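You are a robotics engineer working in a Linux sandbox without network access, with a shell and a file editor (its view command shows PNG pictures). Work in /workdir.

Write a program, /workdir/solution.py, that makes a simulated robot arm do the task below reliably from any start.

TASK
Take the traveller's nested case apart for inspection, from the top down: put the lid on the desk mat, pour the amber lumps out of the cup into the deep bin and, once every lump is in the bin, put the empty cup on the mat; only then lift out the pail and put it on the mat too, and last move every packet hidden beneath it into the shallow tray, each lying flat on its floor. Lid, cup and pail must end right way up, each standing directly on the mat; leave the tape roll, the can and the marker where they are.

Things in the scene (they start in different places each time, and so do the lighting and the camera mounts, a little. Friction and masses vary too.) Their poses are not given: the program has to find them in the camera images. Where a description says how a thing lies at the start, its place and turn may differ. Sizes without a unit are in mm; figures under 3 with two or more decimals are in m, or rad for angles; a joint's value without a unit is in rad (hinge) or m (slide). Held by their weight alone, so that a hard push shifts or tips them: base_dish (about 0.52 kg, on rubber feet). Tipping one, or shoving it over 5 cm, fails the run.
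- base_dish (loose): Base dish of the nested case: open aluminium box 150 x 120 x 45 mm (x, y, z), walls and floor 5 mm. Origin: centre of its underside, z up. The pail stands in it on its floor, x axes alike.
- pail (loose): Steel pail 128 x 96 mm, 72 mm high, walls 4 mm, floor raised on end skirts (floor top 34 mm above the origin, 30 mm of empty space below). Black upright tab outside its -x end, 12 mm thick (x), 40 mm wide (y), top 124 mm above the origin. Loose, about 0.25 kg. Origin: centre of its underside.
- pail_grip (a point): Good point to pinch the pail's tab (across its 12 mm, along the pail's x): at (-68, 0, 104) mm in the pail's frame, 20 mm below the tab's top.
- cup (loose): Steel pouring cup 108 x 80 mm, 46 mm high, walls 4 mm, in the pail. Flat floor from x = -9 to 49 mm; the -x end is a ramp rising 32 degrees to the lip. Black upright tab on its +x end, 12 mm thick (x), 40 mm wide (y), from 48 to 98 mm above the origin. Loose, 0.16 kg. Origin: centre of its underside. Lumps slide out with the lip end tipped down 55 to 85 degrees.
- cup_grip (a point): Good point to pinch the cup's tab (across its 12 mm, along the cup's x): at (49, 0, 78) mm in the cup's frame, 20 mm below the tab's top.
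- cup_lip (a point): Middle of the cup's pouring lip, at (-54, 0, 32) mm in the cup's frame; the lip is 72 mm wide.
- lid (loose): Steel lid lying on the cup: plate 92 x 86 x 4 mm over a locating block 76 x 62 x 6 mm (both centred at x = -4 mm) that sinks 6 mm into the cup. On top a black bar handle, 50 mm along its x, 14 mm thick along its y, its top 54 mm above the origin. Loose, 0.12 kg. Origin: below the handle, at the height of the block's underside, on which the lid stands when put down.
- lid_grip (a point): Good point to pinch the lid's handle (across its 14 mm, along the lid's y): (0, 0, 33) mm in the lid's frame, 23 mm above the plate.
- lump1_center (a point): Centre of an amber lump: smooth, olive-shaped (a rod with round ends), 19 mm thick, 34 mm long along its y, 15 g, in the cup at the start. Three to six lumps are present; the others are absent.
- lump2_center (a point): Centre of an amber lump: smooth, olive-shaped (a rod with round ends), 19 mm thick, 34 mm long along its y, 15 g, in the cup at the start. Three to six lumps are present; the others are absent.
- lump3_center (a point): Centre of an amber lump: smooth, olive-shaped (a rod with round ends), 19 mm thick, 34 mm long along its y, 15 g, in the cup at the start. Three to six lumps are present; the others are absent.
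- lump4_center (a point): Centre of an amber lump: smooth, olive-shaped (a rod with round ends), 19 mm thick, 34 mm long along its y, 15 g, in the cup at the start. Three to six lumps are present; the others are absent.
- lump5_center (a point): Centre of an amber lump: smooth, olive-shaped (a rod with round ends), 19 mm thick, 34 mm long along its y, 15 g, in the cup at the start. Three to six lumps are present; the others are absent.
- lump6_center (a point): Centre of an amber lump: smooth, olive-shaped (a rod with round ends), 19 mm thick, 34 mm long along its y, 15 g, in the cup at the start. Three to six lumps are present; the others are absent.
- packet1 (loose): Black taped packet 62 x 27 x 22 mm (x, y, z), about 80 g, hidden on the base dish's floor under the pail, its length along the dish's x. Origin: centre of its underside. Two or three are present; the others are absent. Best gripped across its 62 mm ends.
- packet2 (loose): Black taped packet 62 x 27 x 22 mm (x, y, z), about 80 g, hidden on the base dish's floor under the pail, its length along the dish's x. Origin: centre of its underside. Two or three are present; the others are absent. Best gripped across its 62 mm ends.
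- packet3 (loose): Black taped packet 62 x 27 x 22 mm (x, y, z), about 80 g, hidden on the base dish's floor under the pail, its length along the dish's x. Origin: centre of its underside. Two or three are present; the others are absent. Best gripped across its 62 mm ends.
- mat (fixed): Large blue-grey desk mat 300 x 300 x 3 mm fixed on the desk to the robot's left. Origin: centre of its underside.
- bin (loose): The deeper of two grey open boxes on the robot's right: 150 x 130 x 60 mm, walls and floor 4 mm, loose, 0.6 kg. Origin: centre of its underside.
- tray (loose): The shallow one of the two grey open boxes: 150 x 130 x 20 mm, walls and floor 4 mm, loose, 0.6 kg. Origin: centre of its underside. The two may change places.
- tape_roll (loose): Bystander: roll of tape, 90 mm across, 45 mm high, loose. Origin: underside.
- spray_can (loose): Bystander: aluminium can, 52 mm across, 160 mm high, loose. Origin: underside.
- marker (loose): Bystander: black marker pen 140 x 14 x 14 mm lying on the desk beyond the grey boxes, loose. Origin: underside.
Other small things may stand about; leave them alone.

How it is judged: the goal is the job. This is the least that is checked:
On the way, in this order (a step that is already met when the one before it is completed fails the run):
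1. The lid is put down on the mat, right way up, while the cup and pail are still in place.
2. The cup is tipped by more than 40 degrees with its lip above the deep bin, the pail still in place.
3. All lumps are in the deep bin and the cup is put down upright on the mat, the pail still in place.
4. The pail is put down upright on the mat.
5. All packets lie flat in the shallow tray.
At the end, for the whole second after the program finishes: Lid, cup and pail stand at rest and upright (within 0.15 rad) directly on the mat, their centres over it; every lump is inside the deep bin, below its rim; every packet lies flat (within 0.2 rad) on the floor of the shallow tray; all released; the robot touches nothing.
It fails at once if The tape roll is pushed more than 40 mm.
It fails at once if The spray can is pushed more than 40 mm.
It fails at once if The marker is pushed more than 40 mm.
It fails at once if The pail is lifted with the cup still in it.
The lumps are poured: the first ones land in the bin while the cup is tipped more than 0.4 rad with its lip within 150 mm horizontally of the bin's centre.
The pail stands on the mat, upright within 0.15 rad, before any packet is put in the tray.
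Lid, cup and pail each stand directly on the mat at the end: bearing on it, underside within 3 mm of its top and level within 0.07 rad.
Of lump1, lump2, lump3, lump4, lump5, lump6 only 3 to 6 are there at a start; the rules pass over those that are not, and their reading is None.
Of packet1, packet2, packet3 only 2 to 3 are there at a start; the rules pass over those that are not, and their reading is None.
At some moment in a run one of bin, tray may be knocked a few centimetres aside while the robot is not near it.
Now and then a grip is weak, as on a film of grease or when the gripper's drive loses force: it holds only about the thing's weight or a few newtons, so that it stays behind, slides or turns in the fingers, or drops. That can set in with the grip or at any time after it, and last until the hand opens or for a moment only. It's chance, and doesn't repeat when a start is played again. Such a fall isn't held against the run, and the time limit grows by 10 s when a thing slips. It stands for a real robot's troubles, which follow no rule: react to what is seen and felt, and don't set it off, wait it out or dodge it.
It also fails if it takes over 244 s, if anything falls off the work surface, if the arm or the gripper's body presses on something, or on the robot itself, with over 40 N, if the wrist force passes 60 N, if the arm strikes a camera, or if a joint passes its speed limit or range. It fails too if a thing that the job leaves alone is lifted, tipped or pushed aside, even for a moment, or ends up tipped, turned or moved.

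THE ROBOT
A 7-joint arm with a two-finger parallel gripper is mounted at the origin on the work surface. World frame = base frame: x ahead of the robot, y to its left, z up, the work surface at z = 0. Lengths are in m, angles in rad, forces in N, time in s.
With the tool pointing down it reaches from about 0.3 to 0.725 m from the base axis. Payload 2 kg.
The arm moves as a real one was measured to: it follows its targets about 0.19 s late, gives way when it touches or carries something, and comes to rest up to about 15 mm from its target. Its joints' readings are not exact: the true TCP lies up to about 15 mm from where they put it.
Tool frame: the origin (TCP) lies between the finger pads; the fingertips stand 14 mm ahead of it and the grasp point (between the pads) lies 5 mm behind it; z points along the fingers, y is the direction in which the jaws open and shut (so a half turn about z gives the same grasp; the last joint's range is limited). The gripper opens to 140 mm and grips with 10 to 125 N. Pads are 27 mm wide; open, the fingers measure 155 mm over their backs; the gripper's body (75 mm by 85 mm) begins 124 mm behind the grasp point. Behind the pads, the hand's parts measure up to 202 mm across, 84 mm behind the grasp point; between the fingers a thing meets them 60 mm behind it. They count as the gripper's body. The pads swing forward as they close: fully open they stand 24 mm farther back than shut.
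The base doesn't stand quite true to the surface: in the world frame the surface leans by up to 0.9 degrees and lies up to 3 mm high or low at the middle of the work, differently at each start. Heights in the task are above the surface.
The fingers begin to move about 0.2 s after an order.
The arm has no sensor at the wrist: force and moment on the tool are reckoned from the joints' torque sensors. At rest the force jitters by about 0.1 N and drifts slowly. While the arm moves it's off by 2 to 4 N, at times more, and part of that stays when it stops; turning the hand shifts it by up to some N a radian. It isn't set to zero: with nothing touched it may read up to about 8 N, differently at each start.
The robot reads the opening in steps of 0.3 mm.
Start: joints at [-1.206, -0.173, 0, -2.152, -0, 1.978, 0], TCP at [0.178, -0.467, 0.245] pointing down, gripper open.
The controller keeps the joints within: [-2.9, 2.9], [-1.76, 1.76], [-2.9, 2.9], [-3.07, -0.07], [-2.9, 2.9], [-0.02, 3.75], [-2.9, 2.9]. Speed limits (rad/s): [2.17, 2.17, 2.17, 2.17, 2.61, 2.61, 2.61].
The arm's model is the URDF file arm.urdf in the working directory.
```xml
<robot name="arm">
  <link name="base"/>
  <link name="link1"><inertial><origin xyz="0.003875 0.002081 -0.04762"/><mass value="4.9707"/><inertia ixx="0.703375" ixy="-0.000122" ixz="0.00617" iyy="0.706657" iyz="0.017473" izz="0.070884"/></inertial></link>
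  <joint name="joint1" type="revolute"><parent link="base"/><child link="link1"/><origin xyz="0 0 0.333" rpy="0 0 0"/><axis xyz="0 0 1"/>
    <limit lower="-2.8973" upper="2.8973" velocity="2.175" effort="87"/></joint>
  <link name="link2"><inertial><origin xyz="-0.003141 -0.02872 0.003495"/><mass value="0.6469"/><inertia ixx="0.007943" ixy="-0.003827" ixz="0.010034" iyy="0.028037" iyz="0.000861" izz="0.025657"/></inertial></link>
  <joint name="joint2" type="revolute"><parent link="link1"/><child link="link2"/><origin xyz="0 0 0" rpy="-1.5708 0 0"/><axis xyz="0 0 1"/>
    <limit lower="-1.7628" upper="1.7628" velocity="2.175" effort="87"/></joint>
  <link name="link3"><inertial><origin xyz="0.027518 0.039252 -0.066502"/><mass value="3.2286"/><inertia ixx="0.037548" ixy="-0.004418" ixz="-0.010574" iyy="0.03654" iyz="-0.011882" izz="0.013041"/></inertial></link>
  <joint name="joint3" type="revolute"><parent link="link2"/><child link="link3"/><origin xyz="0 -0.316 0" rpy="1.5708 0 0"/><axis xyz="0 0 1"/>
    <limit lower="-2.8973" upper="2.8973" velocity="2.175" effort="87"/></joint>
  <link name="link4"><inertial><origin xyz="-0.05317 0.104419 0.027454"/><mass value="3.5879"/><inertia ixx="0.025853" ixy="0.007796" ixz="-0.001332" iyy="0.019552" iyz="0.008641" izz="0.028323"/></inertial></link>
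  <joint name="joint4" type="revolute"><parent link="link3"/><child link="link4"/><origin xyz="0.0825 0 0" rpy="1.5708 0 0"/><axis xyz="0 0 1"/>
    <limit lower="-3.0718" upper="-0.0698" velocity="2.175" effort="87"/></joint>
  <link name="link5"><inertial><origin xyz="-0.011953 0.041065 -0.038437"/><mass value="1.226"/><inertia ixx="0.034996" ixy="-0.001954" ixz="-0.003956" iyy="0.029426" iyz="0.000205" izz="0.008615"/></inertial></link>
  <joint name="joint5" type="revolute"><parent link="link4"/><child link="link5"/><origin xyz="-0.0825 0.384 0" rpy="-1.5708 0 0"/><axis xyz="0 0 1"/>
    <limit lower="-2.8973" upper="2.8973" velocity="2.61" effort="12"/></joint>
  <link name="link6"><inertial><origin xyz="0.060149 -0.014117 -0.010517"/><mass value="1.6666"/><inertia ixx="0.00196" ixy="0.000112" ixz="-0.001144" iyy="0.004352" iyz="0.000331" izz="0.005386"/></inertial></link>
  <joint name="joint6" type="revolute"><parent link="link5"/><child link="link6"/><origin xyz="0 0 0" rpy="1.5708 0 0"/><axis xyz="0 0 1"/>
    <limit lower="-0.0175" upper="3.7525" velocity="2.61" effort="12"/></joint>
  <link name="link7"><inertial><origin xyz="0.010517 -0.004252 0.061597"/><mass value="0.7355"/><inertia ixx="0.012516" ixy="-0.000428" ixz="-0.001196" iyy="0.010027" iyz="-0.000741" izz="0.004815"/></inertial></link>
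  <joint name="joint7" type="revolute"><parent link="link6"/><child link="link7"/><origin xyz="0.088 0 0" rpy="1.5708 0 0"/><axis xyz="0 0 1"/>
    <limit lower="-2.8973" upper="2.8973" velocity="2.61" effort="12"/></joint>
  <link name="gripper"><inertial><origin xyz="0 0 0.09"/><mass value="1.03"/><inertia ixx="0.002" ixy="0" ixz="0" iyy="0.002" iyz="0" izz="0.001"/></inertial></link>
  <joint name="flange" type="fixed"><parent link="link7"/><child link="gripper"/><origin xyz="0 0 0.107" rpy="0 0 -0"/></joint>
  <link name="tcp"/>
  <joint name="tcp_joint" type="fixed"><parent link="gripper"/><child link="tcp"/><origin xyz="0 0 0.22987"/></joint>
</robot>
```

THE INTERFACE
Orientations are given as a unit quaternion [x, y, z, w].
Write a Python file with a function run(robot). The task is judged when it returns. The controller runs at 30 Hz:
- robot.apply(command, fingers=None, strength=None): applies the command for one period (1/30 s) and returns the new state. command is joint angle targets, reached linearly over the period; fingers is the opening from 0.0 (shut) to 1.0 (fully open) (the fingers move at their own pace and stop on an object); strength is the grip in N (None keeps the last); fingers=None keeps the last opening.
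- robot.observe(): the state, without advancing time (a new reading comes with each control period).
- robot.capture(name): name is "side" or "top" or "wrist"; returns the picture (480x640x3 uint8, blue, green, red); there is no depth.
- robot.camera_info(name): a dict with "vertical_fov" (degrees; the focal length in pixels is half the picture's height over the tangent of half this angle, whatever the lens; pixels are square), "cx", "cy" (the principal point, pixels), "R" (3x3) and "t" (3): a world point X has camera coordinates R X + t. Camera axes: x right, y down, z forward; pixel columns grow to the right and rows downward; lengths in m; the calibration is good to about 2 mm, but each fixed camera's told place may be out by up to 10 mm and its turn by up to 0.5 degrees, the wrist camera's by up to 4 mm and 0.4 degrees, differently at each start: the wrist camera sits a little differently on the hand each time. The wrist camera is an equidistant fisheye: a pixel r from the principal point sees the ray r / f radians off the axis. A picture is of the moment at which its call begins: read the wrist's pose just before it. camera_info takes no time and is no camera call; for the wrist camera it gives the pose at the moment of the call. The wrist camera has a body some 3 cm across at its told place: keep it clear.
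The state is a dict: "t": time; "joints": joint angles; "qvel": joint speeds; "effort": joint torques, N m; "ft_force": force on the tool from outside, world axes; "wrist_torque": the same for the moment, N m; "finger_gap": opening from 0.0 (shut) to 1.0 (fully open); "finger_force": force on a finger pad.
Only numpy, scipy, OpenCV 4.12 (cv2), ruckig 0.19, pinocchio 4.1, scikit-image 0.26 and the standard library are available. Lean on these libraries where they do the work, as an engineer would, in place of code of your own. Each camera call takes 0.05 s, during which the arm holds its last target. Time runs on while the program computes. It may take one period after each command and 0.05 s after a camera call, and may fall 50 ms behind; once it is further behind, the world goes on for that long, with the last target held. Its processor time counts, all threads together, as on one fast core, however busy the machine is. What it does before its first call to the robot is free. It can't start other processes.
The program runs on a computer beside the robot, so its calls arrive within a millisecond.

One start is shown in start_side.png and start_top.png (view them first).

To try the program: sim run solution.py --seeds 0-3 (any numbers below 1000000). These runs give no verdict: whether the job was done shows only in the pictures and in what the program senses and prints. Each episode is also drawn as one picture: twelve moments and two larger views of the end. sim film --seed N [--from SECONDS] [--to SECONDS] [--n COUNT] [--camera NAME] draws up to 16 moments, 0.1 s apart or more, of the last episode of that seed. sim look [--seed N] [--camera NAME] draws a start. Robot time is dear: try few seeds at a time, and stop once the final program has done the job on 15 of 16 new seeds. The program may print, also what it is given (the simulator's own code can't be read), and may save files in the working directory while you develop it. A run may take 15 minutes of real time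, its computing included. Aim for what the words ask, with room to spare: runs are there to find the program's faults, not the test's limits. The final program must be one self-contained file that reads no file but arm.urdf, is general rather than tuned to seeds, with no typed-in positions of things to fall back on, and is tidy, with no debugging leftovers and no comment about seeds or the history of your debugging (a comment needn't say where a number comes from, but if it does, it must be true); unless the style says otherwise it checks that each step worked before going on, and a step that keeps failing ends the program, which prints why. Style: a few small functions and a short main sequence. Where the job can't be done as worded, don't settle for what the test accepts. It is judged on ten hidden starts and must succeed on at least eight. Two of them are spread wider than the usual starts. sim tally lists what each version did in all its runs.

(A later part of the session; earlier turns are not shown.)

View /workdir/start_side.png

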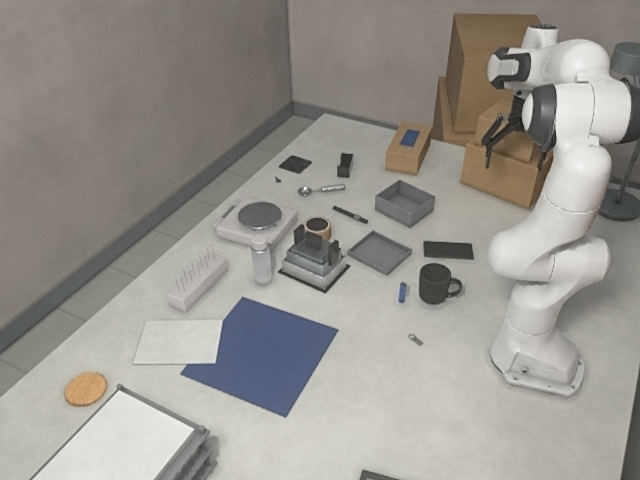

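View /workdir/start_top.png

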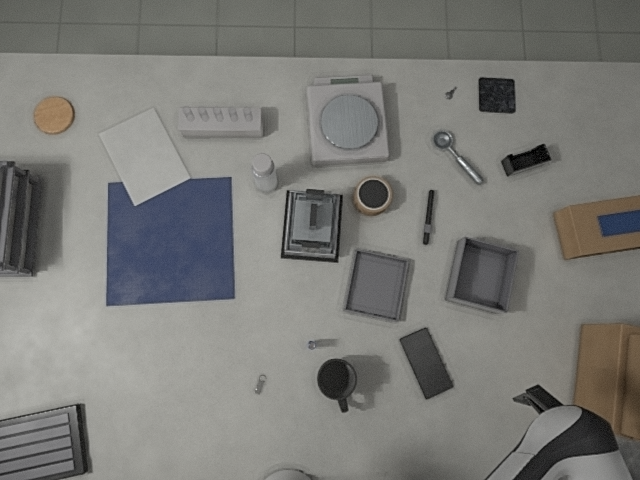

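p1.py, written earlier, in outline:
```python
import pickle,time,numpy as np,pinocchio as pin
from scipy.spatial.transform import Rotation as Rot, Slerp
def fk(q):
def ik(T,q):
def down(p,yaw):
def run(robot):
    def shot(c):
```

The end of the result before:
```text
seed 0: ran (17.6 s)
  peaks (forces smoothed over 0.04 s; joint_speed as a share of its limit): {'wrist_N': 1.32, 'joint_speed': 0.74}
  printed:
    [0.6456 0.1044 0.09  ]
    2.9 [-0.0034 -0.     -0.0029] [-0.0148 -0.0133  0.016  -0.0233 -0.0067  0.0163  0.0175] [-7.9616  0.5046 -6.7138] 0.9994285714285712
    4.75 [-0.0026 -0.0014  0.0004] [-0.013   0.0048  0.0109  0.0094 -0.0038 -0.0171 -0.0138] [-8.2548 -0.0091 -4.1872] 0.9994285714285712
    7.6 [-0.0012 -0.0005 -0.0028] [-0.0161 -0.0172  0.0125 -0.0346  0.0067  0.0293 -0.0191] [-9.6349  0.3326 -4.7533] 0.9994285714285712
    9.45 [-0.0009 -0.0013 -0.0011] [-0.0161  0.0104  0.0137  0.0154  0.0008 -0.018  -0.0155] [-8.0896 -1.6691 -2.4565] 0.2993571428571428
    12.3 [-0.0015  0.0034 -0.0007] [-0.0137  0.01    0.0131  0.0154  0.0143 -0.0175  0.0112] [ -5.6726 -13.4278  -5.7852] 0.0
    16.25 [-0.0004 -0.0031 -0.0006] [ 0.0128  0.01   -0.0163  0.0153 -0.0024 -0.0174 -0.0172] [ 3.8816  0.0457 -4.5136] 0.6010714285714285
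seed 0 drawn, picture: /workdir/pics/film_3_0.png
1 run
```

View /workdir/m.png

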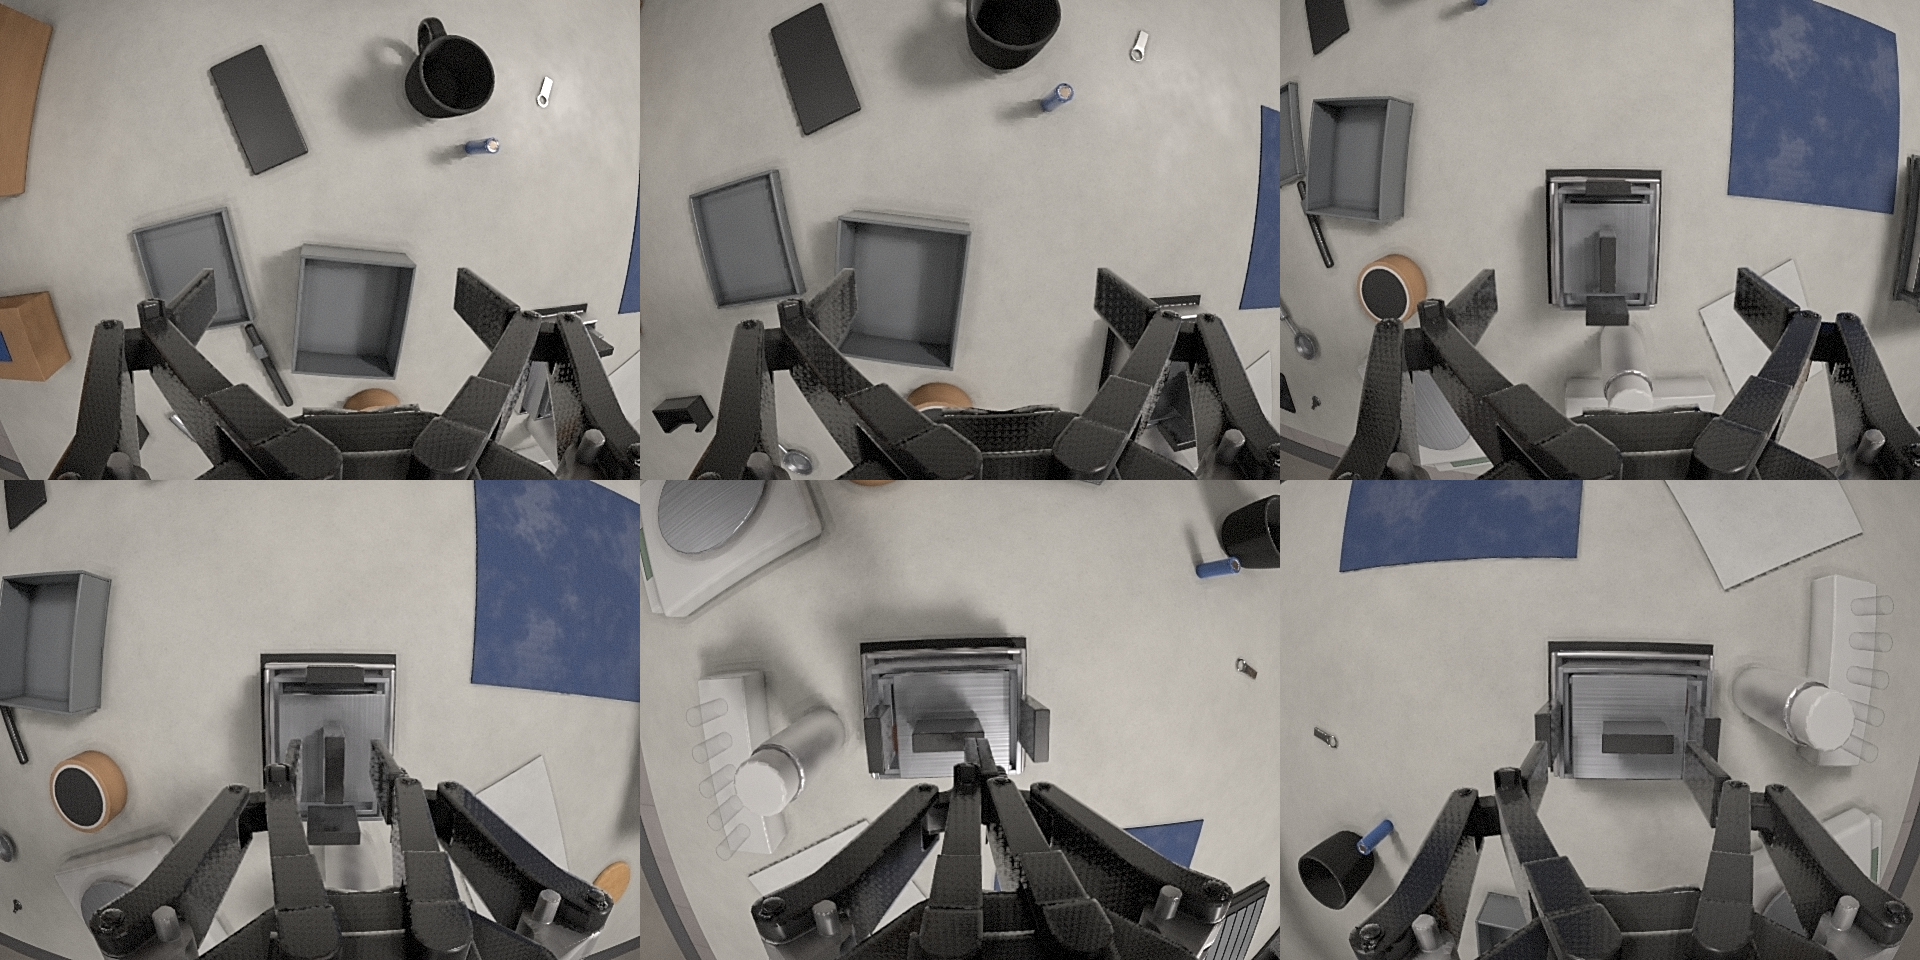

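```bash
cd /workdir; python - <<'E'
import pickle,cv2,numpy as np
S,L=pickle.load(open('/workdir/d/p1.pkl','rb'))
w=[s[1] for s in S if s[0]=='wrist']
def z(im,x,y,r): return cv2.resize(im[y-r:y+r,x-r:x+r],(640,640),interpolation=cv2.INTER_CUBIC)
a=[z(w[2],325,248,95),z(w[3],328,265,110),z(w[4],315,230,110),z(w[5],350,230,110),z(S[0][1],245,222,55),z(S[1][1],250,240,80)]
cv2.imwrite('/workdir/m.png',np.vstack([np.hstack(a[:3]),np.hstack(a[3:])]))
np.set_printoptions(precision=4,suppress=True,linewidth=170)
for q,s in L[::6]: print(round(s['t'],2),s['joints']-q,s['ft_force'].round(1),round(s['finger_gap'],3))
E
```

View /workdir/m.png

```text
0.13 [-0.  0. -0.  0.  0.  0.  0.] [ 2.3  1.9 -3.1] 0.999
0.33 [-0.005   0.0042 -0.0035  0.0043 -0.0007 -0.0001  0.0077] [ 2.1  1.8 -3.1] 0.999
0.53 [-0.0281  0.0214 -0.0103  0.0218 -0.0034 -0.0004  0.0382] [ 0.2  0.9 -3.7] 0.999
0.73 [-0.0591  0.0475 -0.0155  0.0444 -0.0084  0.      0.071 ] [ 0.1  1.6 -4.9] 0.999
0.93 [-0.0878  0.056  -0.0162  0.048  -0.0151  0.0017  0.0986] [-1.5  0.3 -4.4] 0.999
1.13 [-0.1066  0.036  -0.0104  0.0278 -0.0201  0.0041  0.1158] [-3.   1.6 -5.1] 0.999
1.33 [-0.1092  0.0036  0.0002 -0.0042 -0.0203  0.0069  0.1195] [-5.1  0.2 -2.4] 0.999
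1.53 [-0.096  -0.0342  0.0125 -0.0447 -0.0162  0.0105  0.1085] [-7.   0.2 -3.6] 0.999
1.73 [-0.0761 -0.0537  0.0277 -0.0624 -0.0109  0.0141  0.0845] [-6.3  0.  -5.2] 0.999
1.93 [-0.0446 -0.041   0.0305 -0.0494 -0.0084  0.0161  0.0557] [-6.1 -0.6 -4.8] 0.999
2.13 [-0.0263 -0.0212  0.0296 -0.0312 -0.0067  0.0163  0.0306] [-7.7 -0.1 -6.6] 0.999
2.33 [-0.0155 -0.0138  0.0181 -0.0244 -0.0067  0.0163  0.0206] [-8.4  0.7 -6.2] 0.999
2.53 [-0.0153 -0.0133  0.016  -0.0234 -0.0067  0.0163  0.0176] [-8.2  0.7 -6.6] 0.999
2.73 [-0.0149 -0.0133  0.016  -0.0233 -0.0067  0.0163  0.0175] [-8.   0.6 -6.8] 0.999
2.98 [-0.0171 -0.0133  0.0182 -0.0233 -0.0064  0.0163  0.0172] [-8.   0.5 -6.7] 0.999
3.18 [-0.0362 -0.0147  0.019  -0.0137 -0.0058  0.0052 -0.002 ] [-8.1 -0.4 -6.6] 0.999
3.38 [-0.0684 -0.0197  0.0071  0.013  -0.0066 -0.0314 -0.0622] [-8.7 -3.3 -4.2] 0.999
3.58 [-0.0758 -0.0249 -0.0025  0.0277 -0.0065 -0.058  -0.0893] [-9.6 -2.1 -3.3] 0.999
3.78 [-0.0538 -0.0184  0.0083  0.0164 -0.0048 -0.0433 -0.0619] [-7.9 -2.4 -4.1] 0.999
3.98 [-0.0199 -0.      0.0169  0.0095 -0.0038 -0.0219 -0.0217] [-8.9 -1.4 -3.4] 0.999
4.18 [-0.013   0.0048  0.0155  0.0094 -0.0038 -0.0175 -0.0138] [-9.  -0.5 -3. ] 0.999
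4.38 [-0.013   0.0048  0.0112  0.0094 -0.0038 -0.0171 -0.0138] [-8.3 -0.2 -4.2] 0.999
4.58 [-0.013   0.0048  0.0109  0.0094 -0.0038 -0.0171 -0.0138] [-8.2  0.1 -4.2] 0.999
4.83 [-0.0153  0.0048  0.0132  0.0094 -0.0036 -0.0171 -0.014 ] [-8.3  0.  -4.2] 0.999
5.03 [-0.0291  0.0028  0.0196  0.0054 -0.0029 -0.015  -0.0217] [-8.3 -0.1 -4.2] 0.999
5.23 [-0.0467 -0.0071  0.0131 -0.0139 -0.0026 -0.0054 -0.0471] [-9.  -2.8 -3.5] 0.999
5.43 [-0.0671 -0.0309  0.0061 -0.0541 -0.0019  0.0144 -0.0753] [-9.  -4.5 -4.5] 0.999
5.63 [-0.0756 -0.0633 -0.0043 -0.1003  0.0004  0.0445 -0.0957] [-9.7 -2.9 -5.1] 0.999
5.83 [-0.0813 -0.0923 -0.0031 -0.1428  0.0048  0.0699 -0.1025] [-8.4 -1.8 -5.4] 0.999
6.03 [-0.0798 -0.1118  0.0052 -0.1712  0.0092  0.0809 -0.0941] [-8.1 -1.5 -5. ] 0.999
6.23 [-0.0707 -0.1142  0.0156 -0.1761  0.0111  0.0831 -0.075 ] [-7.4 -3.9 -5.2] 0.999
6.43 [-0.0579 -0.0951  0.0271 -0.1503  0.0098  0.0741 -0.0508] [-7.6 -2.1 -3.7] 0.999
6.63 [-0.0337 -0.0607  0.0219 -0.1004  0.0086  0.0556 -0.0313] [-8.6 -1.6 -3.5] 0.999
6.83 [-0.0209 -0.0297  0.0195 -0.0549  0.0067  0.0386 -0.0198] [-9.5 -0.7 -4.8] 0.999
7.03 [-0.0162 -0.0186  0.0137 -0.0384  0.0067  0.0319 -0.0191] [-10.   -0.3  -4.7] 0.999
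7.23 [-0.0162 -0.0172  0.0125 -0.0352  0.0067  0.0298 -0.0191] [-9.9  0.6 -4.5] 0.999
7.43 [-0.0161 -0.0172  0.0125 -0.0346  0.0067  0.0293 -0.0191] [-9.7  0.3 -4.8] 0.999
7.68 [-0.0171 -0.0172  0.0136 -0.0346  0.0063  0.0292 -0.0188] [-9.6  0.4 -4.8] 0.999
7.88 [-0.0207 -0.0183  0.018  -0.0211  0.0046  0.0144 -0.0178] [-9.5  0.3 -4.8] 0.957
8.08 [-0.0214 -0.0186  0.0193  0.021   0.0027 -0.0345 -0.0167] [-7.8  0.6 -2.6] 0.603
8.28 [-0.0196 -0.0131  0.0175  0.0521  0.0015 -0.0709 -0.0159] [-8.5 -0.9 -0.6] 0.302
8.48 [-0.0173 -0.0024  0.0152  0.0402  0.001  -0.0531 -0.0156] [-7.2 -2.1 -1.8] 0.299
8.68 [-0.0165  0.0092  0.0142  0.0195  0.0008 -0.0247 -0.0155] [-8.  -1.6 -3.1] 0.299
8.88 [-0.0161  0.0104  0.0137  0.0154  0.0008 -0.0187 -0.0155] [-7.6 -1.2 -2.5] 0.299
9.08 [-0.0161  0.0104  0.0137  0.0154  0.0008 -0.0181 -0.0155] [-8.2 -1.7 -2.4] 0.299
9.28 [-0.0161  0.0104  0.0137  0.0154  0.0008 -0.018  -0.0155] [-8.1 -1.7 -2.3] 0.299
9.53 [-0.0161  0.0104  0.0138  0.0154  0.0008 -0.018  -0.0154] [-8.  -1.7 -2.5] 0.299
9.73 [-0.0146  0.0104  0.0121  0.0154  0.0014 -0.018   0.0049] [-8.  -1.9 -2.5] 0.257
9.93 [-0.0061  0.0103  0.0035  0.0154  0.0045 -0.0179  0.0857] [-8.2 -2.6 -1.8] 0.0
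10.13 [ 0.0075  0.0102 -0.0118  0.0154  0.0102 -0.0179  0.1731] [-7.5 -2.1 -1.8] 0.0
10.33 [ 0.0235  0.01   -0.0287  0.0154  0.017  -0.0176  0.2453] [-7.8 -5.2 -2.4] 0.0
10.53 [ 0.0295  0.0098 -0.0331  0.0153  0.0233 -0.0174  0.2868] [-9.2 -6.4 -3.8] 0.0
10.73 [ 0.0248  0.0095 -0.029   0.0153  0.0271 -0.0173  0.2848] [-8.3 -9.3 -2.6] 0.0
10.93 [ 0.017   0.0094 -0.0211  0.0153  0.0265 -0.0173  0.242 ] [ -8.1 -10.7  -4.4] 0.0
11.13 [ 0.0091  0.0096 -0.012   0.0153  0.0239 -0.0173  0.1692] [ -7.3 -13.5  -4.9] 0.0
11.33 [-0.0024  0.0098  0.0013  0.0153  0.0191 -0.0174  0.0884] [ -7.5 -14.4  -6.2] 0.0
11.53 [-0.0137  0.01    0.0142  0.0154  0.0143 -0.0175  0.0319] [ -6.5 -14.   -5.6] 0.0
11.73 [-0.0137  0.01    0.0133  0.0154  0.0143 -0.0175  0.0147] [ -5.9 -13.6  -5.6] 0.0
11.93 [-0.0137  0.01    0.0131  0.0154  0.0143 -0.0175  0.0117] [ -5.6 -13.4  -5.7] 0.0
12.13 [-0.0137  0.01    0.0131  0.0154  0.0143 -0.0175  0.0113] [ -5.6 -13.5  -5.8] 0.0
12.48 [-0.0158  0.0101  0.0155  0.0154  0.0134 -0.0175  0.0117] [ -5.6 -13.4  -5.7] 0.0
12.68 [-0.0253  0.0102  0.026   0.0154  0.0085 -0.0175  0.0016] [ -5.6 -13.2  -5.8] 0.042
12.88 [-0.0286  0.0103  0.0288  0.0154  0.0031 -0.0175 -0.0568] [ -5.3 -12.   -5.1] 0.398
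13.08 [-0.0325  0.0104  0.0317  0.0154 -0.0036 -0.0176 -0.1362] [ -4.4 -11.6  -3.8] 0.601
13.28 [-0.0351  0.0103  0.0354  0.0154 -0.0115 -0.0175 -0.2126] [ -6.7 -12.7  -4.7] 0.601
13.48 [-0.0362  0.01    0.0379  0.0154 -0.02   -0.0175 -0.2833] [-10.3  -8.7  -3.7] 0.601
13.68 [-0.0359  0.0096  0.0383  0.0153 -0.0276 -0.0173 -0.3407] [-9.1 -8.2 -4.1] 0.601
13.88 [-0.0337  0.0091  0.0361  0.0153 -0.0295 -0.0172 -0.3788] [-9.4 -2.1 -2.7] 0.601
14.08 [-0.0298  0.0087  0.0319  0.0152 -0.0295 -0.017  -0.3923] [-9.2  0.  -3.6] 0.601
14.28 [-0.0246  0.0084  0.026   0.0152 -0.0289 -0.0169 -0.3793] [-7.4  1.6 -3.9] 0.601
14.48 [-0.0186  0.0083  0.0192  0.0152 -0.0275 -0.0169 -0.3412] [-3.8  2.1 -3.9] 0.601
14.68 [-0.0123  0.0084  0.0119  0.0152 -0.0253 -0.0169 -0.2824] [-1.4  4.4 -6.3] 0.601
14.88 [-0.0022  0.0088  0.0003  0.0153 -0.021  -0.0171 -0.2108] [ 1.9  2.9 -5. ] 0.601
15.08 [ 0.0122  0.0093 -0.0163  0.0153 -0.0148 -0.0172 -0.1364] [ 2.   3.  -4.2] 0.601
15.28 [ 0.0265  0.0097 -0.0311  0.0153 -0.0079 -0.0173 -0.0712] [ 3.   0.9 -3.8] 0.601
15.48 [ 0.0263  0.01   -0.0302  0.0153 -0.0024 -0.0174 -0.031 ] [ 2.7 -0.2 -4.2] 0.601
15.68 [ 0.0144  0.01   -0.0182  0.0153 -0.0024 -0.0174 -0.0197] [ 4.  -0.5 -4.5] 0.601
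15.88 [ 0.0128  0.01   -0.0167  0.0153 -0.0024 -0.0174 -0.0179] [ 3.9 -0.2 -4.5] 0.601
16.08 [ 0.0128  0.01   -0.0163  0.0153 -0.0024 -0.0174 -0.0173] [ 3.9  0.  -4.5] 0.601
```

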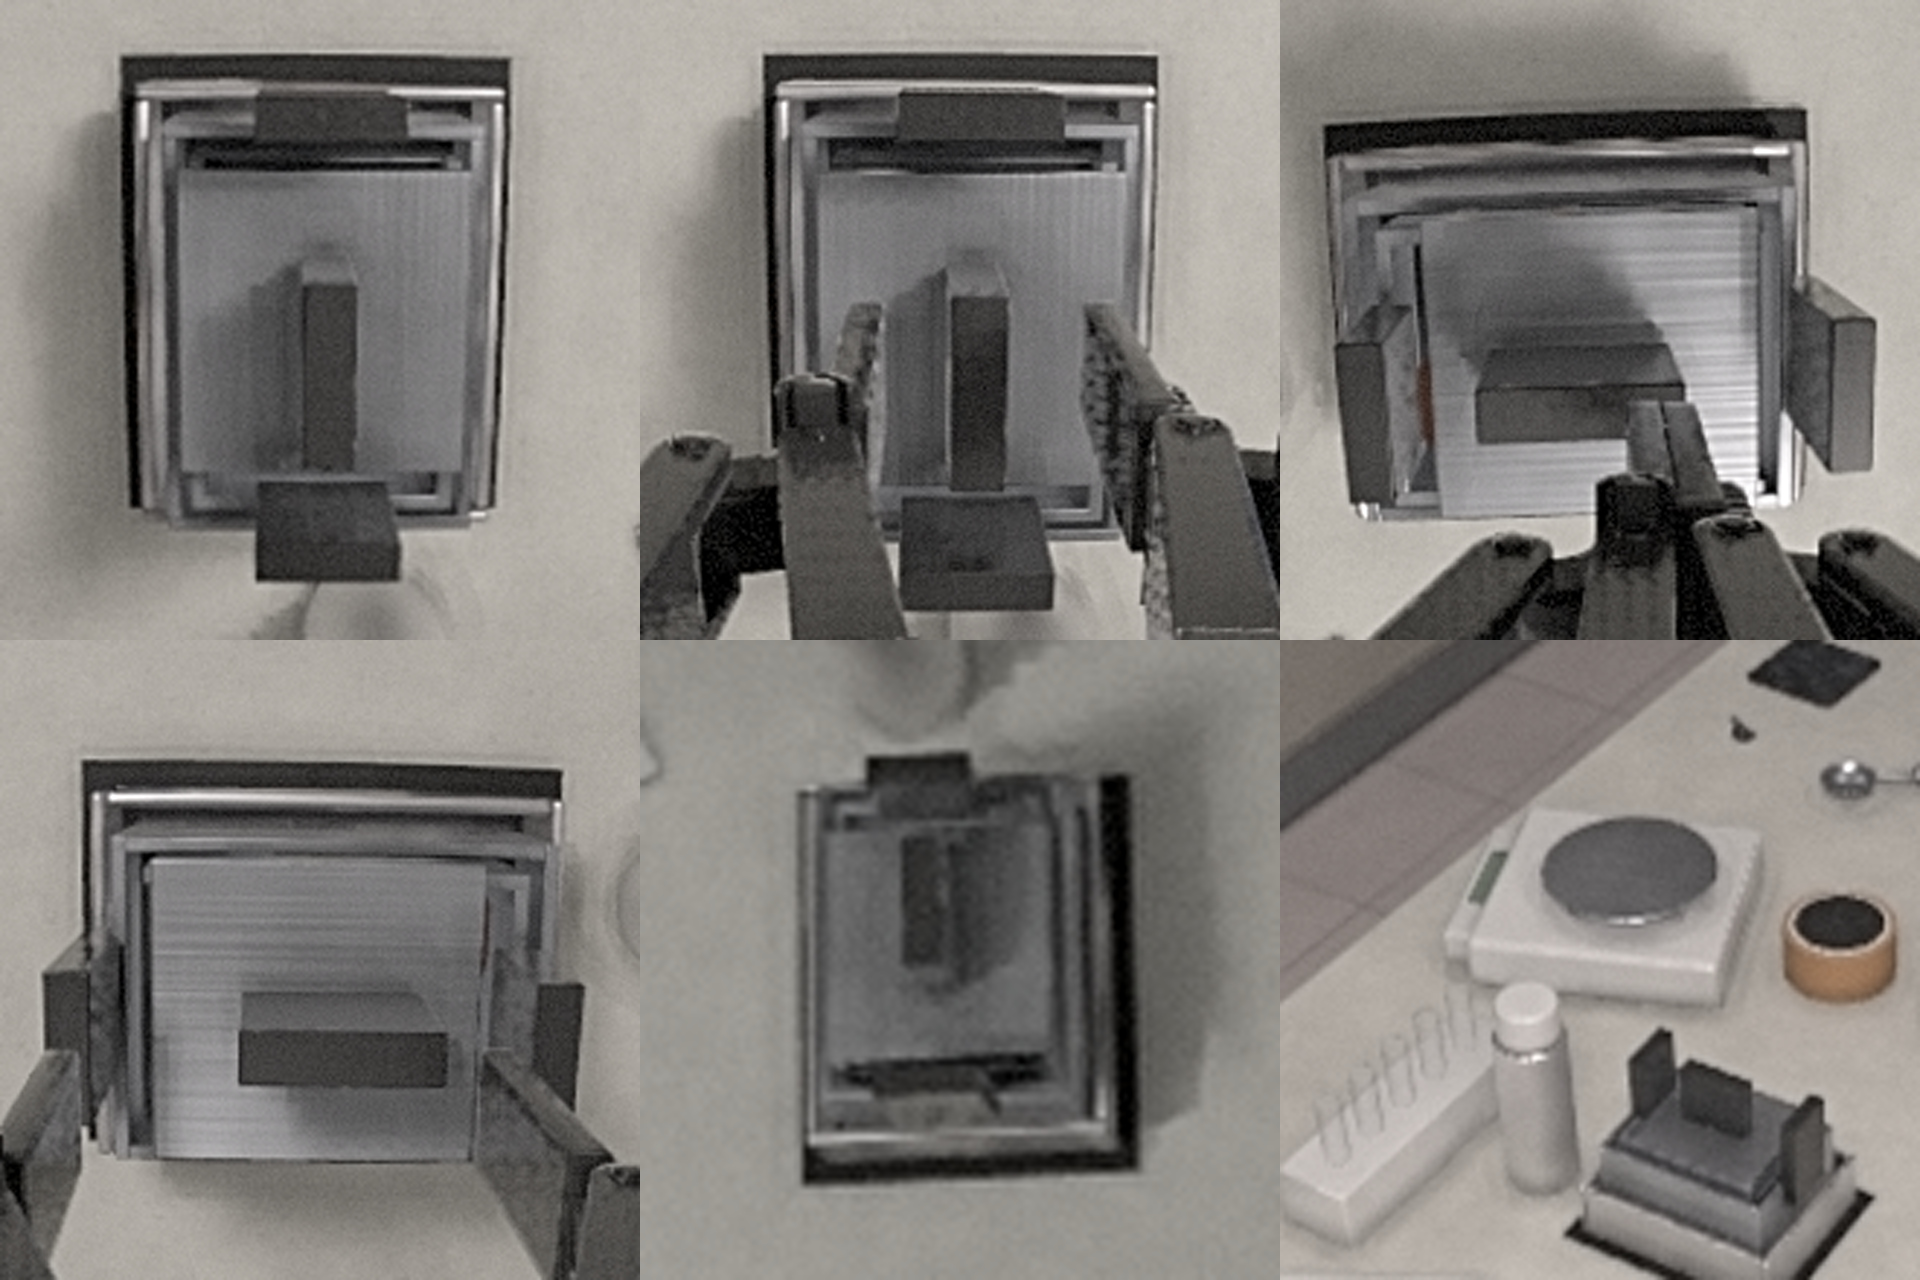

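```bash
cd /workdir; cat > a_head.py <<'E'
"""Take the nested case apart: lid, cup (poured into the bin), pail, packets.

Things are found by matching the edges of box models to the pictures: roughly in the top
camera, then closely in the wrist camera, which shares the errors of the joint readings.
Poses are 4x4 matrices in the world frame, in m; the models are written in mm.
"""
import itertools

import cv2
import numpy as np
import pinocchio as pin

cv2.setNumThreads(1)


class Failed(Exception):
    """A step cannot be done, and the program ends."""


class Mishap(Exception):
    """One attempt went wrong, and the step is tried again."""


def pose(x=0.0, y=0.0, z=0.0, yaw=0.0, pitch=0.0, roll=0.0):
    T = np.eye(4)
    T[:3, :3] = pin.rpy.rpyToMatrix(roll, pitch, yaw)
    T[:3, 3] = x, y, z
    return T


def nudged(T, step):
    """T shifted by step[:3] and turned about its origin by step[3:], in world axes."""
    T = T.copy()
    T[:3, 3] += step[:3]
    T[:3, :3] = pin.exp3(np.asarray(step[3:], float)) @ T[:3, :3]
    return T


def difference(A, B):
    """The step that nudges B onto A."""
    return np.r_[A[:3, 3] - B[:3, 3], pin.log3(A[:3, :3] @ B[:3, :3].T)]


def carry(T, points):
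    return points @ T[:3, :3].T + T[:3, 3]


def yaw_of(T):
    return np.arctan2(T[1, 0], T[0, 0])


def tilt_of(T):
    return np.arccos(np.clip(T[2, 2], -1, 1))


def wrap(angle, period=2 * np.pi):
    return (angle + period / 2) % period - period / 2


def grid(*axes):
    return np.stack(np.meshgrid(*axes, indexing="ij"), -1).reshape(-1, len(axes))


def span(reach, step):
    n = int(round(reach / step))
    return np.arange(-n, n + 1) * step


E
cat > b_models.py <<'E'
# ---------------------------------------------------------------- models

class Shape:
    """A union of boxes (x0, x1, y0, y1, z0, z1) with points sampled along its creases."""

    def __init__(self, boxes, spacing=4.0):
        self.boxes = boxes
        self.lo, self.hi = np.array(boxes, float)[:, 0::2], np.array(boxes, float)[:, 1::2]
        points, axes = [], []
        for (lo, hi), a in itertools.product(zip(self.lo, self.hi), range(3)):
            n = max(1, round((hi[a] - lo[a]) / spacing))
            along = lo[a] + (np.arange(n) + 0.5) * (hi[a] - lo[a]) / n
            p = grid(*[along if k == a else (lo[k], hi[k]) for k in range(3)])
            around = p[:, None, None] + grid(*[(0,) if k == a else (-.2, .2) for k in range(3)])[:, None]
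            filled = ((around > self.lo) & (around < self.hi)).all(3).any(2).sum(1)
            points += list(p[filled % 2 == 1])
            axes += [a] * int((filled % 2).sum())
        self.points, self.tangents = np.array(points) / 1000, np.eye(3)[axes]
        self.lo, self.hi = self.lo / 1000, self.hi / 1000

    def hides(self, T, eye, points):
        """Which world points the shape, at pose T, hides from the eye."""
        back = np.linalg.inv(T)
        eye = carry(back, eye)
        rays = (carry(back, points) - eye)[:, None] + 1e-9
        a, b = (self.lo + 2e-4 - eye) / rays, (self.hi - 2e-4 - eye) / rays
        enter, leave = np.minimum(a, b).max(2), np.maximum(a, b).min(2)
        return ((enter < leave) & (enter < 1) & (leave > 0)).any(1)


def open_box(length, width, height, wall, floor=0):
    x, y = length / 2, width / 2
    return [(-x, x, -y, y, floor, floor + wall),
            (-x, wall - x, -y, y, 0, height), (x - wall, x, -y, y, 0, height),
            (-x, x, -y, wall - y, floor, height), (-x, x, y - wall, y, floor, height)]


def raised(shape, dz):
    return [b[:4] + (b[4] + dz, b[5] + dz) for b in shape.boxes]


DISH = Shape(open_box(150, 120, 45, 5) + [(-85, 85, -70, 70, 0, 1)])
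PAIL = Shape(open_box(128, 96, 72, 4, floor=30) + [(-74, -62, -20, 20, 60, 124)])
CUP = Shape([(-9, 54, -40, 40, 0, 4), (50, 54, -40, 40, 0, 46), (-54, 54, -40, -36, 0, 46),
             (-54, 54, 36, 40, 0, 46), (-54, -52, -36, 36, 28, 32), (43, 55, -20, 20, 48, 98)])
LID = Shape([(-50, 42, -43, 43, 6, 10), (-42, 34, -31, 31, 0, 6), (-25, 25, -7, 7, 10, 54)], 3)
CASE = Shape(DISH.boxes + raised(PAIL, 5) + raised(CUP, 39) + raised(LID, 79))
BIN = Shape(open_box(150, 130, 60, 4))
TRAY = Shape(open_box(150, 130, 20, 4))
PACKET = Shape([(-31, 31, -13.5, 13.5, 0, 22)], 2)
OPEN_PADS = Shape([(-13.5, 13.5, 70, 77.5, -70, -10), (-13.5, 13.5, -77.5, -70, -70, -10)], 1.5)


def hand_shape(gap):
    """The hand's rough bulk in the tool frame, for a gap in mm."""
    side = [(-17, 17, gap / 2 - 3, gap / 2 + 12, -70, 18 - gap / 6),
            (-22, 22, gap / 2 - 6, 110, -200, -38 - gap / 7), (-24, 24, gap / 5, 110, -200, -75)]
    other = [(x0, x1, -y1, -y0, z0, z1) for x0, x1, y0, y1, z0, z1 in side]
    return Shape(side + other + [(-42, 42, -50, 50, -200, -120)], 200)


E
cat > c_vision.py <<'E'
# ---------------------------------------------------------------- vision

BINS = 8  # edge directions told apart


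class View:
    """A picture as a pinhole camera would have taken it, with its edges."""

    def __init__(self, image, info, fisheye=False, screens=()):
        self.R, self.t = np.array(info["R"]), np.array(info["t"])
        self.eye = -self.R.T @ self.t
        self.f = image.shape[0] / 2 / np.tan(np.radians(info["vertical_fov"]) / 2)
        self.centre = np.array([info["cx"], info["cy"]])
        self.screens = list(screens)
        if fisheye:
            K = np.array([[self.f, 0, info["cx"]], [0, self.f, info["cy"]], [0, 0, 1]])
            self.centre = np.array([400.0, 280.0])
            flat = np.array([[self.f, 0, 400], [0, self.f, 280], [0, 0, 1]])
            image = cv2.fisheye.undistortImage(image, K, np.zeros(4), Knew=flat, new_size=(800, 520))
        self.image = image
        self.valid = cv2.erode(np.uint8(image.max(2) > 0) | np.uint8(not fisheye), None, iterations=1)
        self.grey = cv2.GaussianBlur(np.float32(cv2.cvtColor(image, cv2.COLOR_BGR2GRAY)), (0, 0), 0.9)
        level = np.log(self.grey + 30)
        self.gx, self.gy = (cv2.Sobel(level, cv2.CV_32F, *d, scale=1 / 8) for d in ((1, 0), (0, 1)))
        edges = cv2.Canny(np.int16(self.gx * 2000), np.int16(self.gy * 2000), 24, 48, L2gradient=True)
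        v, u = np.nonzero(edges)
        angle = np.arctan2(self.gy[v, u], self.gx[v, u])
        self.distance = np.empty((BINS,) + edges.shape, np.float32)
        for k in range(BINS):
            near = abs(wrap(angle - k * np.pi / BINS, np.pi)) < np.pi / BINS
            blank = np.ones_like(edges)
            blank[v[near], u[near]] = 0
            self.distance[k] = cv2.distanceTransform(blank, cv2.DIST_L2, 3)

    def project(self, points):
        c = points @ self.R.T + self.t
        return c[..., :2] / np.maximum(c[..., 2:], 1e-3) * self.f + self.centre

    def on_plane(self, pixels, z):
        rays = np.c_[(pixels - self.centre) / self.f, np.ones(len(pixels))] @ self.R
        return self.eye + rays * ((z - self.eye[2]) / rays[:, 2:])

    def lookup(self, picture, pixels):
        u, v = np.moveaxis(np.rint(pixels).astype(int), -1, 0)
        return picture[np.clip(v, 0, picture.shape[0] - 1), np.clip(u, 0, picture.shape[1] - 1)]

    def sees(self, points, screens=()):
        pixels = self.project(points)
        seen = ((pixels > 4) & (pixels < np.array(self.grey.shape[::-1]) - 5)).all(1)
        for shape, T in [*screens, *self.screens]:
            seen[seen] = ~shape.hides(T, self.eye, points[seen])
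        return seen

    def outline(self, shape, T, screens=()):
        """The shape's visible crease points, their pixels and their normals in the picture."""
        points = carry(T, shape.points)
        seen = self.sees(points, [(shape, T), *screens])
        points, tangents = points[seen], shape.tangents[seen] @ T[:3, :3].T
        pixels = self.project(points)
        along = self.project(points + 1e-3 * tangents) - pixels
        length = np.linalg.norm(along, axis=1)
        keep = length > 0.35e-3 * self.f / np.linalg.norm(points - self.eye, axis=1)
        return points[keep], pixels[keep], along[keep, ::-1] * (1, -1) / length[keep, None]

    def support(self, pixels, normals, tolerance):
        """1 for pixels on an edge of the right direction, falling to 0 at the tolerance."""
        k = np.rint(np.arctan2(normals[:, 1], normals[:, 0]) * BINS / np.pi).astype(int) % BINS
        h, w = self.grey.shape
        u, v = np.moveaxis((pixels + 0.5).astype(np.int32), -1, 0)
        return np.maximum(0, 1 - self.distance[k, v.clip(0, h - 1), u.clip(0, w - 1)] / tolerance)


def quality(shape, T, views, screens=()):
    """The share of the shape's visible creases that the pictures show."""
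    found = np.concatenate([v.support(*v.outline(shape, T, screens)[1:], 2.5) for v in views])
    return found.sum() / (len(found) + 10)


def refine(shape, T, views, screens=(), slack=(0.01, 0.01, 0.01, 0.004, 0.004, 0.1)):
    """Slide a pose onto the nearest edges; slack weighs how far each coordinate may go."""
    start, prior = T, np.diag(1 / np.square(slack))
    for reach in (4, 3, 2.5, 2, 1.5, 1.5):
        H, g = prior.copy(), prior @ difference(start, T)
        offsets = span(reach, 0.25)
        for view in views:
            points, pixels, normals = view.outline(shape, T, screens)
            if len(points) == 0:
                continue
            at = np.float32(pixels[:, None] + offsets[:, None] * normals[:, None])
            slope = abs(sum(cv2.remap(G, at, None, cv2.INTER_CUBIC) * normals[:, [k]]
                            for k, G in enumerate((view.gx, view.gy))))
            peak = (slope[:, 1:-1] >= slope[:, :-2]) & (slope[:, 1:-1] >= slope[:, 2:])
            merit = peak * np.tanh(slope[:, 1:-1] / 0.05) * (1 - (offsets[1:-1] / reach) ** 2) ** 2
            shift, weight = offsets[1:-1][merit.argmax(1)], merit.max(1) / 2
            rate = np.stack([((view.project(points + e) - pixels) * normals).sum(1)
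                             for e in 1e-4 * np.eye(3)], 1) / 1e-4
            J = np.c_[rate, np.cross(points - T[:3, 3], rate)]
            H += J.T * weight @ J
            g += J.T * weight @ shift
        T = nudged(T, np.linalg.solve(H, g))
    return T


def scan(shape, T, shifts, turns, views, screens, tolerance, count=90):
    """Edge support for each turn of T about the vertical (rows) and each shift (columns)."""
    scores = np.zeros((len(turns), len(shifts)))
    for (row, turn), view in itertools.product(enumerate(turns), views):
        points, _, normals = view.outline(shape, nudged(T, (0, 0, 0, 0, 0, turn)), screens)
        if len(points) > 10:
            some = np.linspace(0, len(points) - 1, count).astype(int)
            c = np.float32(points[some] @ view.R.T + view.t) + np.float32(shifts @ view.R.T)[:, None]
            pixels = c[..., :2] * (np.float32(view.f) / c[..., 2:]) + np.float32(view.centre)
            scores[row] += view.support(pixels, normals[some], tolerance).mean(1)
    return scores


def locate(shape, guess, views, screens=(), reach=0.02, turn=0.1, rise=0.0, step=0.002, tries=6):
    """The best fitting pose near a guess, and its quality."""
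    shifts, turns = grid(span(reach, step), span(reach, step), span(rise, 0.008)), span(turn, 0.05)
    scores = scan(shape, guess, shifts, turns, views, screens, 4.0)
    fits = []
    for _ in range(tries):
        row, col = np.unravel_index(scores.argmax(), scores.shape)
        T = refine(shape, nudged(guess, np.r_[shifts[col], 0, 0, turns[row]]), views, screens)
        fits.append((T, quality(shape, T, views, screens)))
        near = np.linalg.norm(shifts - shifts[col], axis=1) < 2.1 * step
        scores[np.ix_(abs(turns - turns[row]) < 0.08, near)] = -1
    return max(fits, key=lambda fit: fit[1])


E
cat > dbg.py <<'E'
def draw(view, items, screens=(), r=None, size=640):
    P=[view.outline(s,T,[*screens,*[i for i in items if i[1] is not T]])[1] for s,T in items]
    A=np.vstack(P+[view.project(items[0][1][:3,3][None])]); c=(A.min(0)+A.max(0))/2; r=r or (A.max(0)-A.min(0)).max()/2+12
    k=size/2/r; Mx=np.array([[k,0,size/2-k*c[0]],[0,k,size/2-k*c[1]]])
    im=cv2.warpAffine(view.image,Mx,(size,size),flags=cv2.INTER_CUBIC)
    for p,col in zip(P,itertools.cycle([(0,0,255),(0,255,0),(255,255,0),(0,255,255),(255,0,255)])):
        for x in p: cv2.circle(im,tuple(int(a) for a in np.rint(Mx@np.r_[x,1])),1,col,-1)
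    return im
def sheet(ims,n=3,name='m.png'):
    ims=list(ims)
    while len(ims)%n: ims.append(ims[0]*0)
    cv2.imwrite(name,np.vstack([np.hstack(ims[i:i+n]) for i in range(0,len(ims),n)]))
def show(T): return '(%.1f %.1f %.1f yaw %.3f tilt %.3f)'%(*(T[:3,3]*1000),yaw_of(T),tilt_of(T))
np.set_printoptions(precision=4,suppress=True,linewidth=170)
E
cat > t1.py <<'E'
import pickle,time
for f in 'a_head b_models c_vision dbg'.split(): exec(open(f+'.py').read())
from p1 import fk
S,L=pickle.load(open('d/p1.pkl','rb'))
W=[s for s in S if s[0]=='wrist']
t=time.time();V=[View(s[1],s[2],True,[(hand_shape(140*s[3]['finger_gap']),fk(s[3]['joints']))]) for s in W];print(time.time()-t)
ims=[]
for i in (0,1,2):
    v=View(W[i][1],W[i][2],True);T0=fk(W[i][3]['joints'])
    link=Shape([(-22,22,-120,120,-200,-55)],200)
    T,q=locate(OPEN_PADS,T0,[v],[(link,T0)],reach=.006,turn=0,step=.001);print(difference(np.linalg.inv(T0)@T,np.eye(4)),q)
ims.append(draw(v,[(OPEN_PADS,T)],[(link,T0)]))
for i in (2,3,4,5):
    t=time.time();T,q=locate(CASE,pose(.645,.104),[V[i]],reach=.03,rise=.016);print(show(T),q,time.time()-t)
    ims.append(draw(V[i],[(CASE,T)]))
    for s,z in ((DISH,0),(PAIL,.005),(CUP,.039),(LID,.079)):
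        X,q=locate(s,T@pose(z=z),[V[i]],[(a,T@pose(z=b)) for a,b in ((DISH,0),(PAIL,.005),(CUP,.039),(LID,.079)) if a is not s],reach=.006,turn=.05);print('   ',show(X@pose(z=-z)),q)
for s in BIN,TRAY:
    T,q=locate(s,pose(.55,-.22),V[:2],reach=.04,rise=.016,turn=.2,step=.003);print(show(T),q)
    if s is BIN: ims.append(draw(V[0],[(s,T)]))
sheet(ims)
E
python t1.py
```

View /workdir/m.png

```text
0.7946581840515137
[ 0.0037  0.0011 -0.0012 -0.      0.0001 -0.0059] 0.36889058
[ 0.0037  0.0008 -0.0013 -0.0001  0.     -0.0059] 0.38145295
[ 0.0043 -0.0003  0.0018  0.     -0.     -0.0035] 0.38273
(671.0 102.1 10.3 yaw 0.007 tilt 0.010) 0.69397235 0.7901074886322021
    (670.8 101.9 9.4 yaw 0.007 tilt 0.012) 0.79467857
    (671.6 98.3 8.5 yaw 0.007 tilt 0.012) 0.6451475
    (671.8 95.2 9.6 yaw 0.003 tilt 0.010) 0.6177659
    (665.7 102.1 7.1 yaw 0.007 tilt 0.009) 0.75626385
(669.1 103.6 11.5 yaw 0.009 tilt 0.007) 0.6562483 0.9443113803863525
    (669.2 103.6 12.0 yaw 0.010 tilt 0.007) 0.7827211
    (665.3 103.2 12.3 yaw -0.019 tilt 0.006) 0.57815564
    (668.5 97.1 15.3 yaw -0.000 tilt 0.007) 0.6345902
    (665.6 103.4 7.6 yaw 0.004 tilt 0.007) 0.69922173
(664.4 106.9 8.7 yaw 0.009 tilt 0.007) 0.6150975 0.8587591648101807
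    (666.3 106.8 11.0 yaw 0.009 tilt 0.008) 0.7375927
    (670.8 110.7 4.9 yaw 0.009 tilt 0.008) 0.6471059
    (664.5 107.3 7.0 yaw 0.008 tilt 0.007) 0.6311249
    (662.3 101.2 10.1 yaw 0.011 tilt 0.008) 0.6906879
(662.8 100.3 14.2 yaw 0.006 tilt 0.015) 0.625617 0.8096039295196533
    (665.3 100.1 10.0 yaw 0.006 tilt 0.020) 0.79857504
    (669.5 94.5 18.0 yaw 0.010 tilt 0.014) 0.5961614
    (662.9 99.9 13.1 yaw 0.008 tilt 0.014) 0.6725769
    (662.9 100.7 14.8 yaw 0.009 tilt 0.013) 0.7482875
(559.9 -225.9 -3.0 yaw -0.110 tilt 0.004) 0.77051955
(560.1 -227.0 -4.4 yaw -0.110 tilt 0.000) 0.6199801
```

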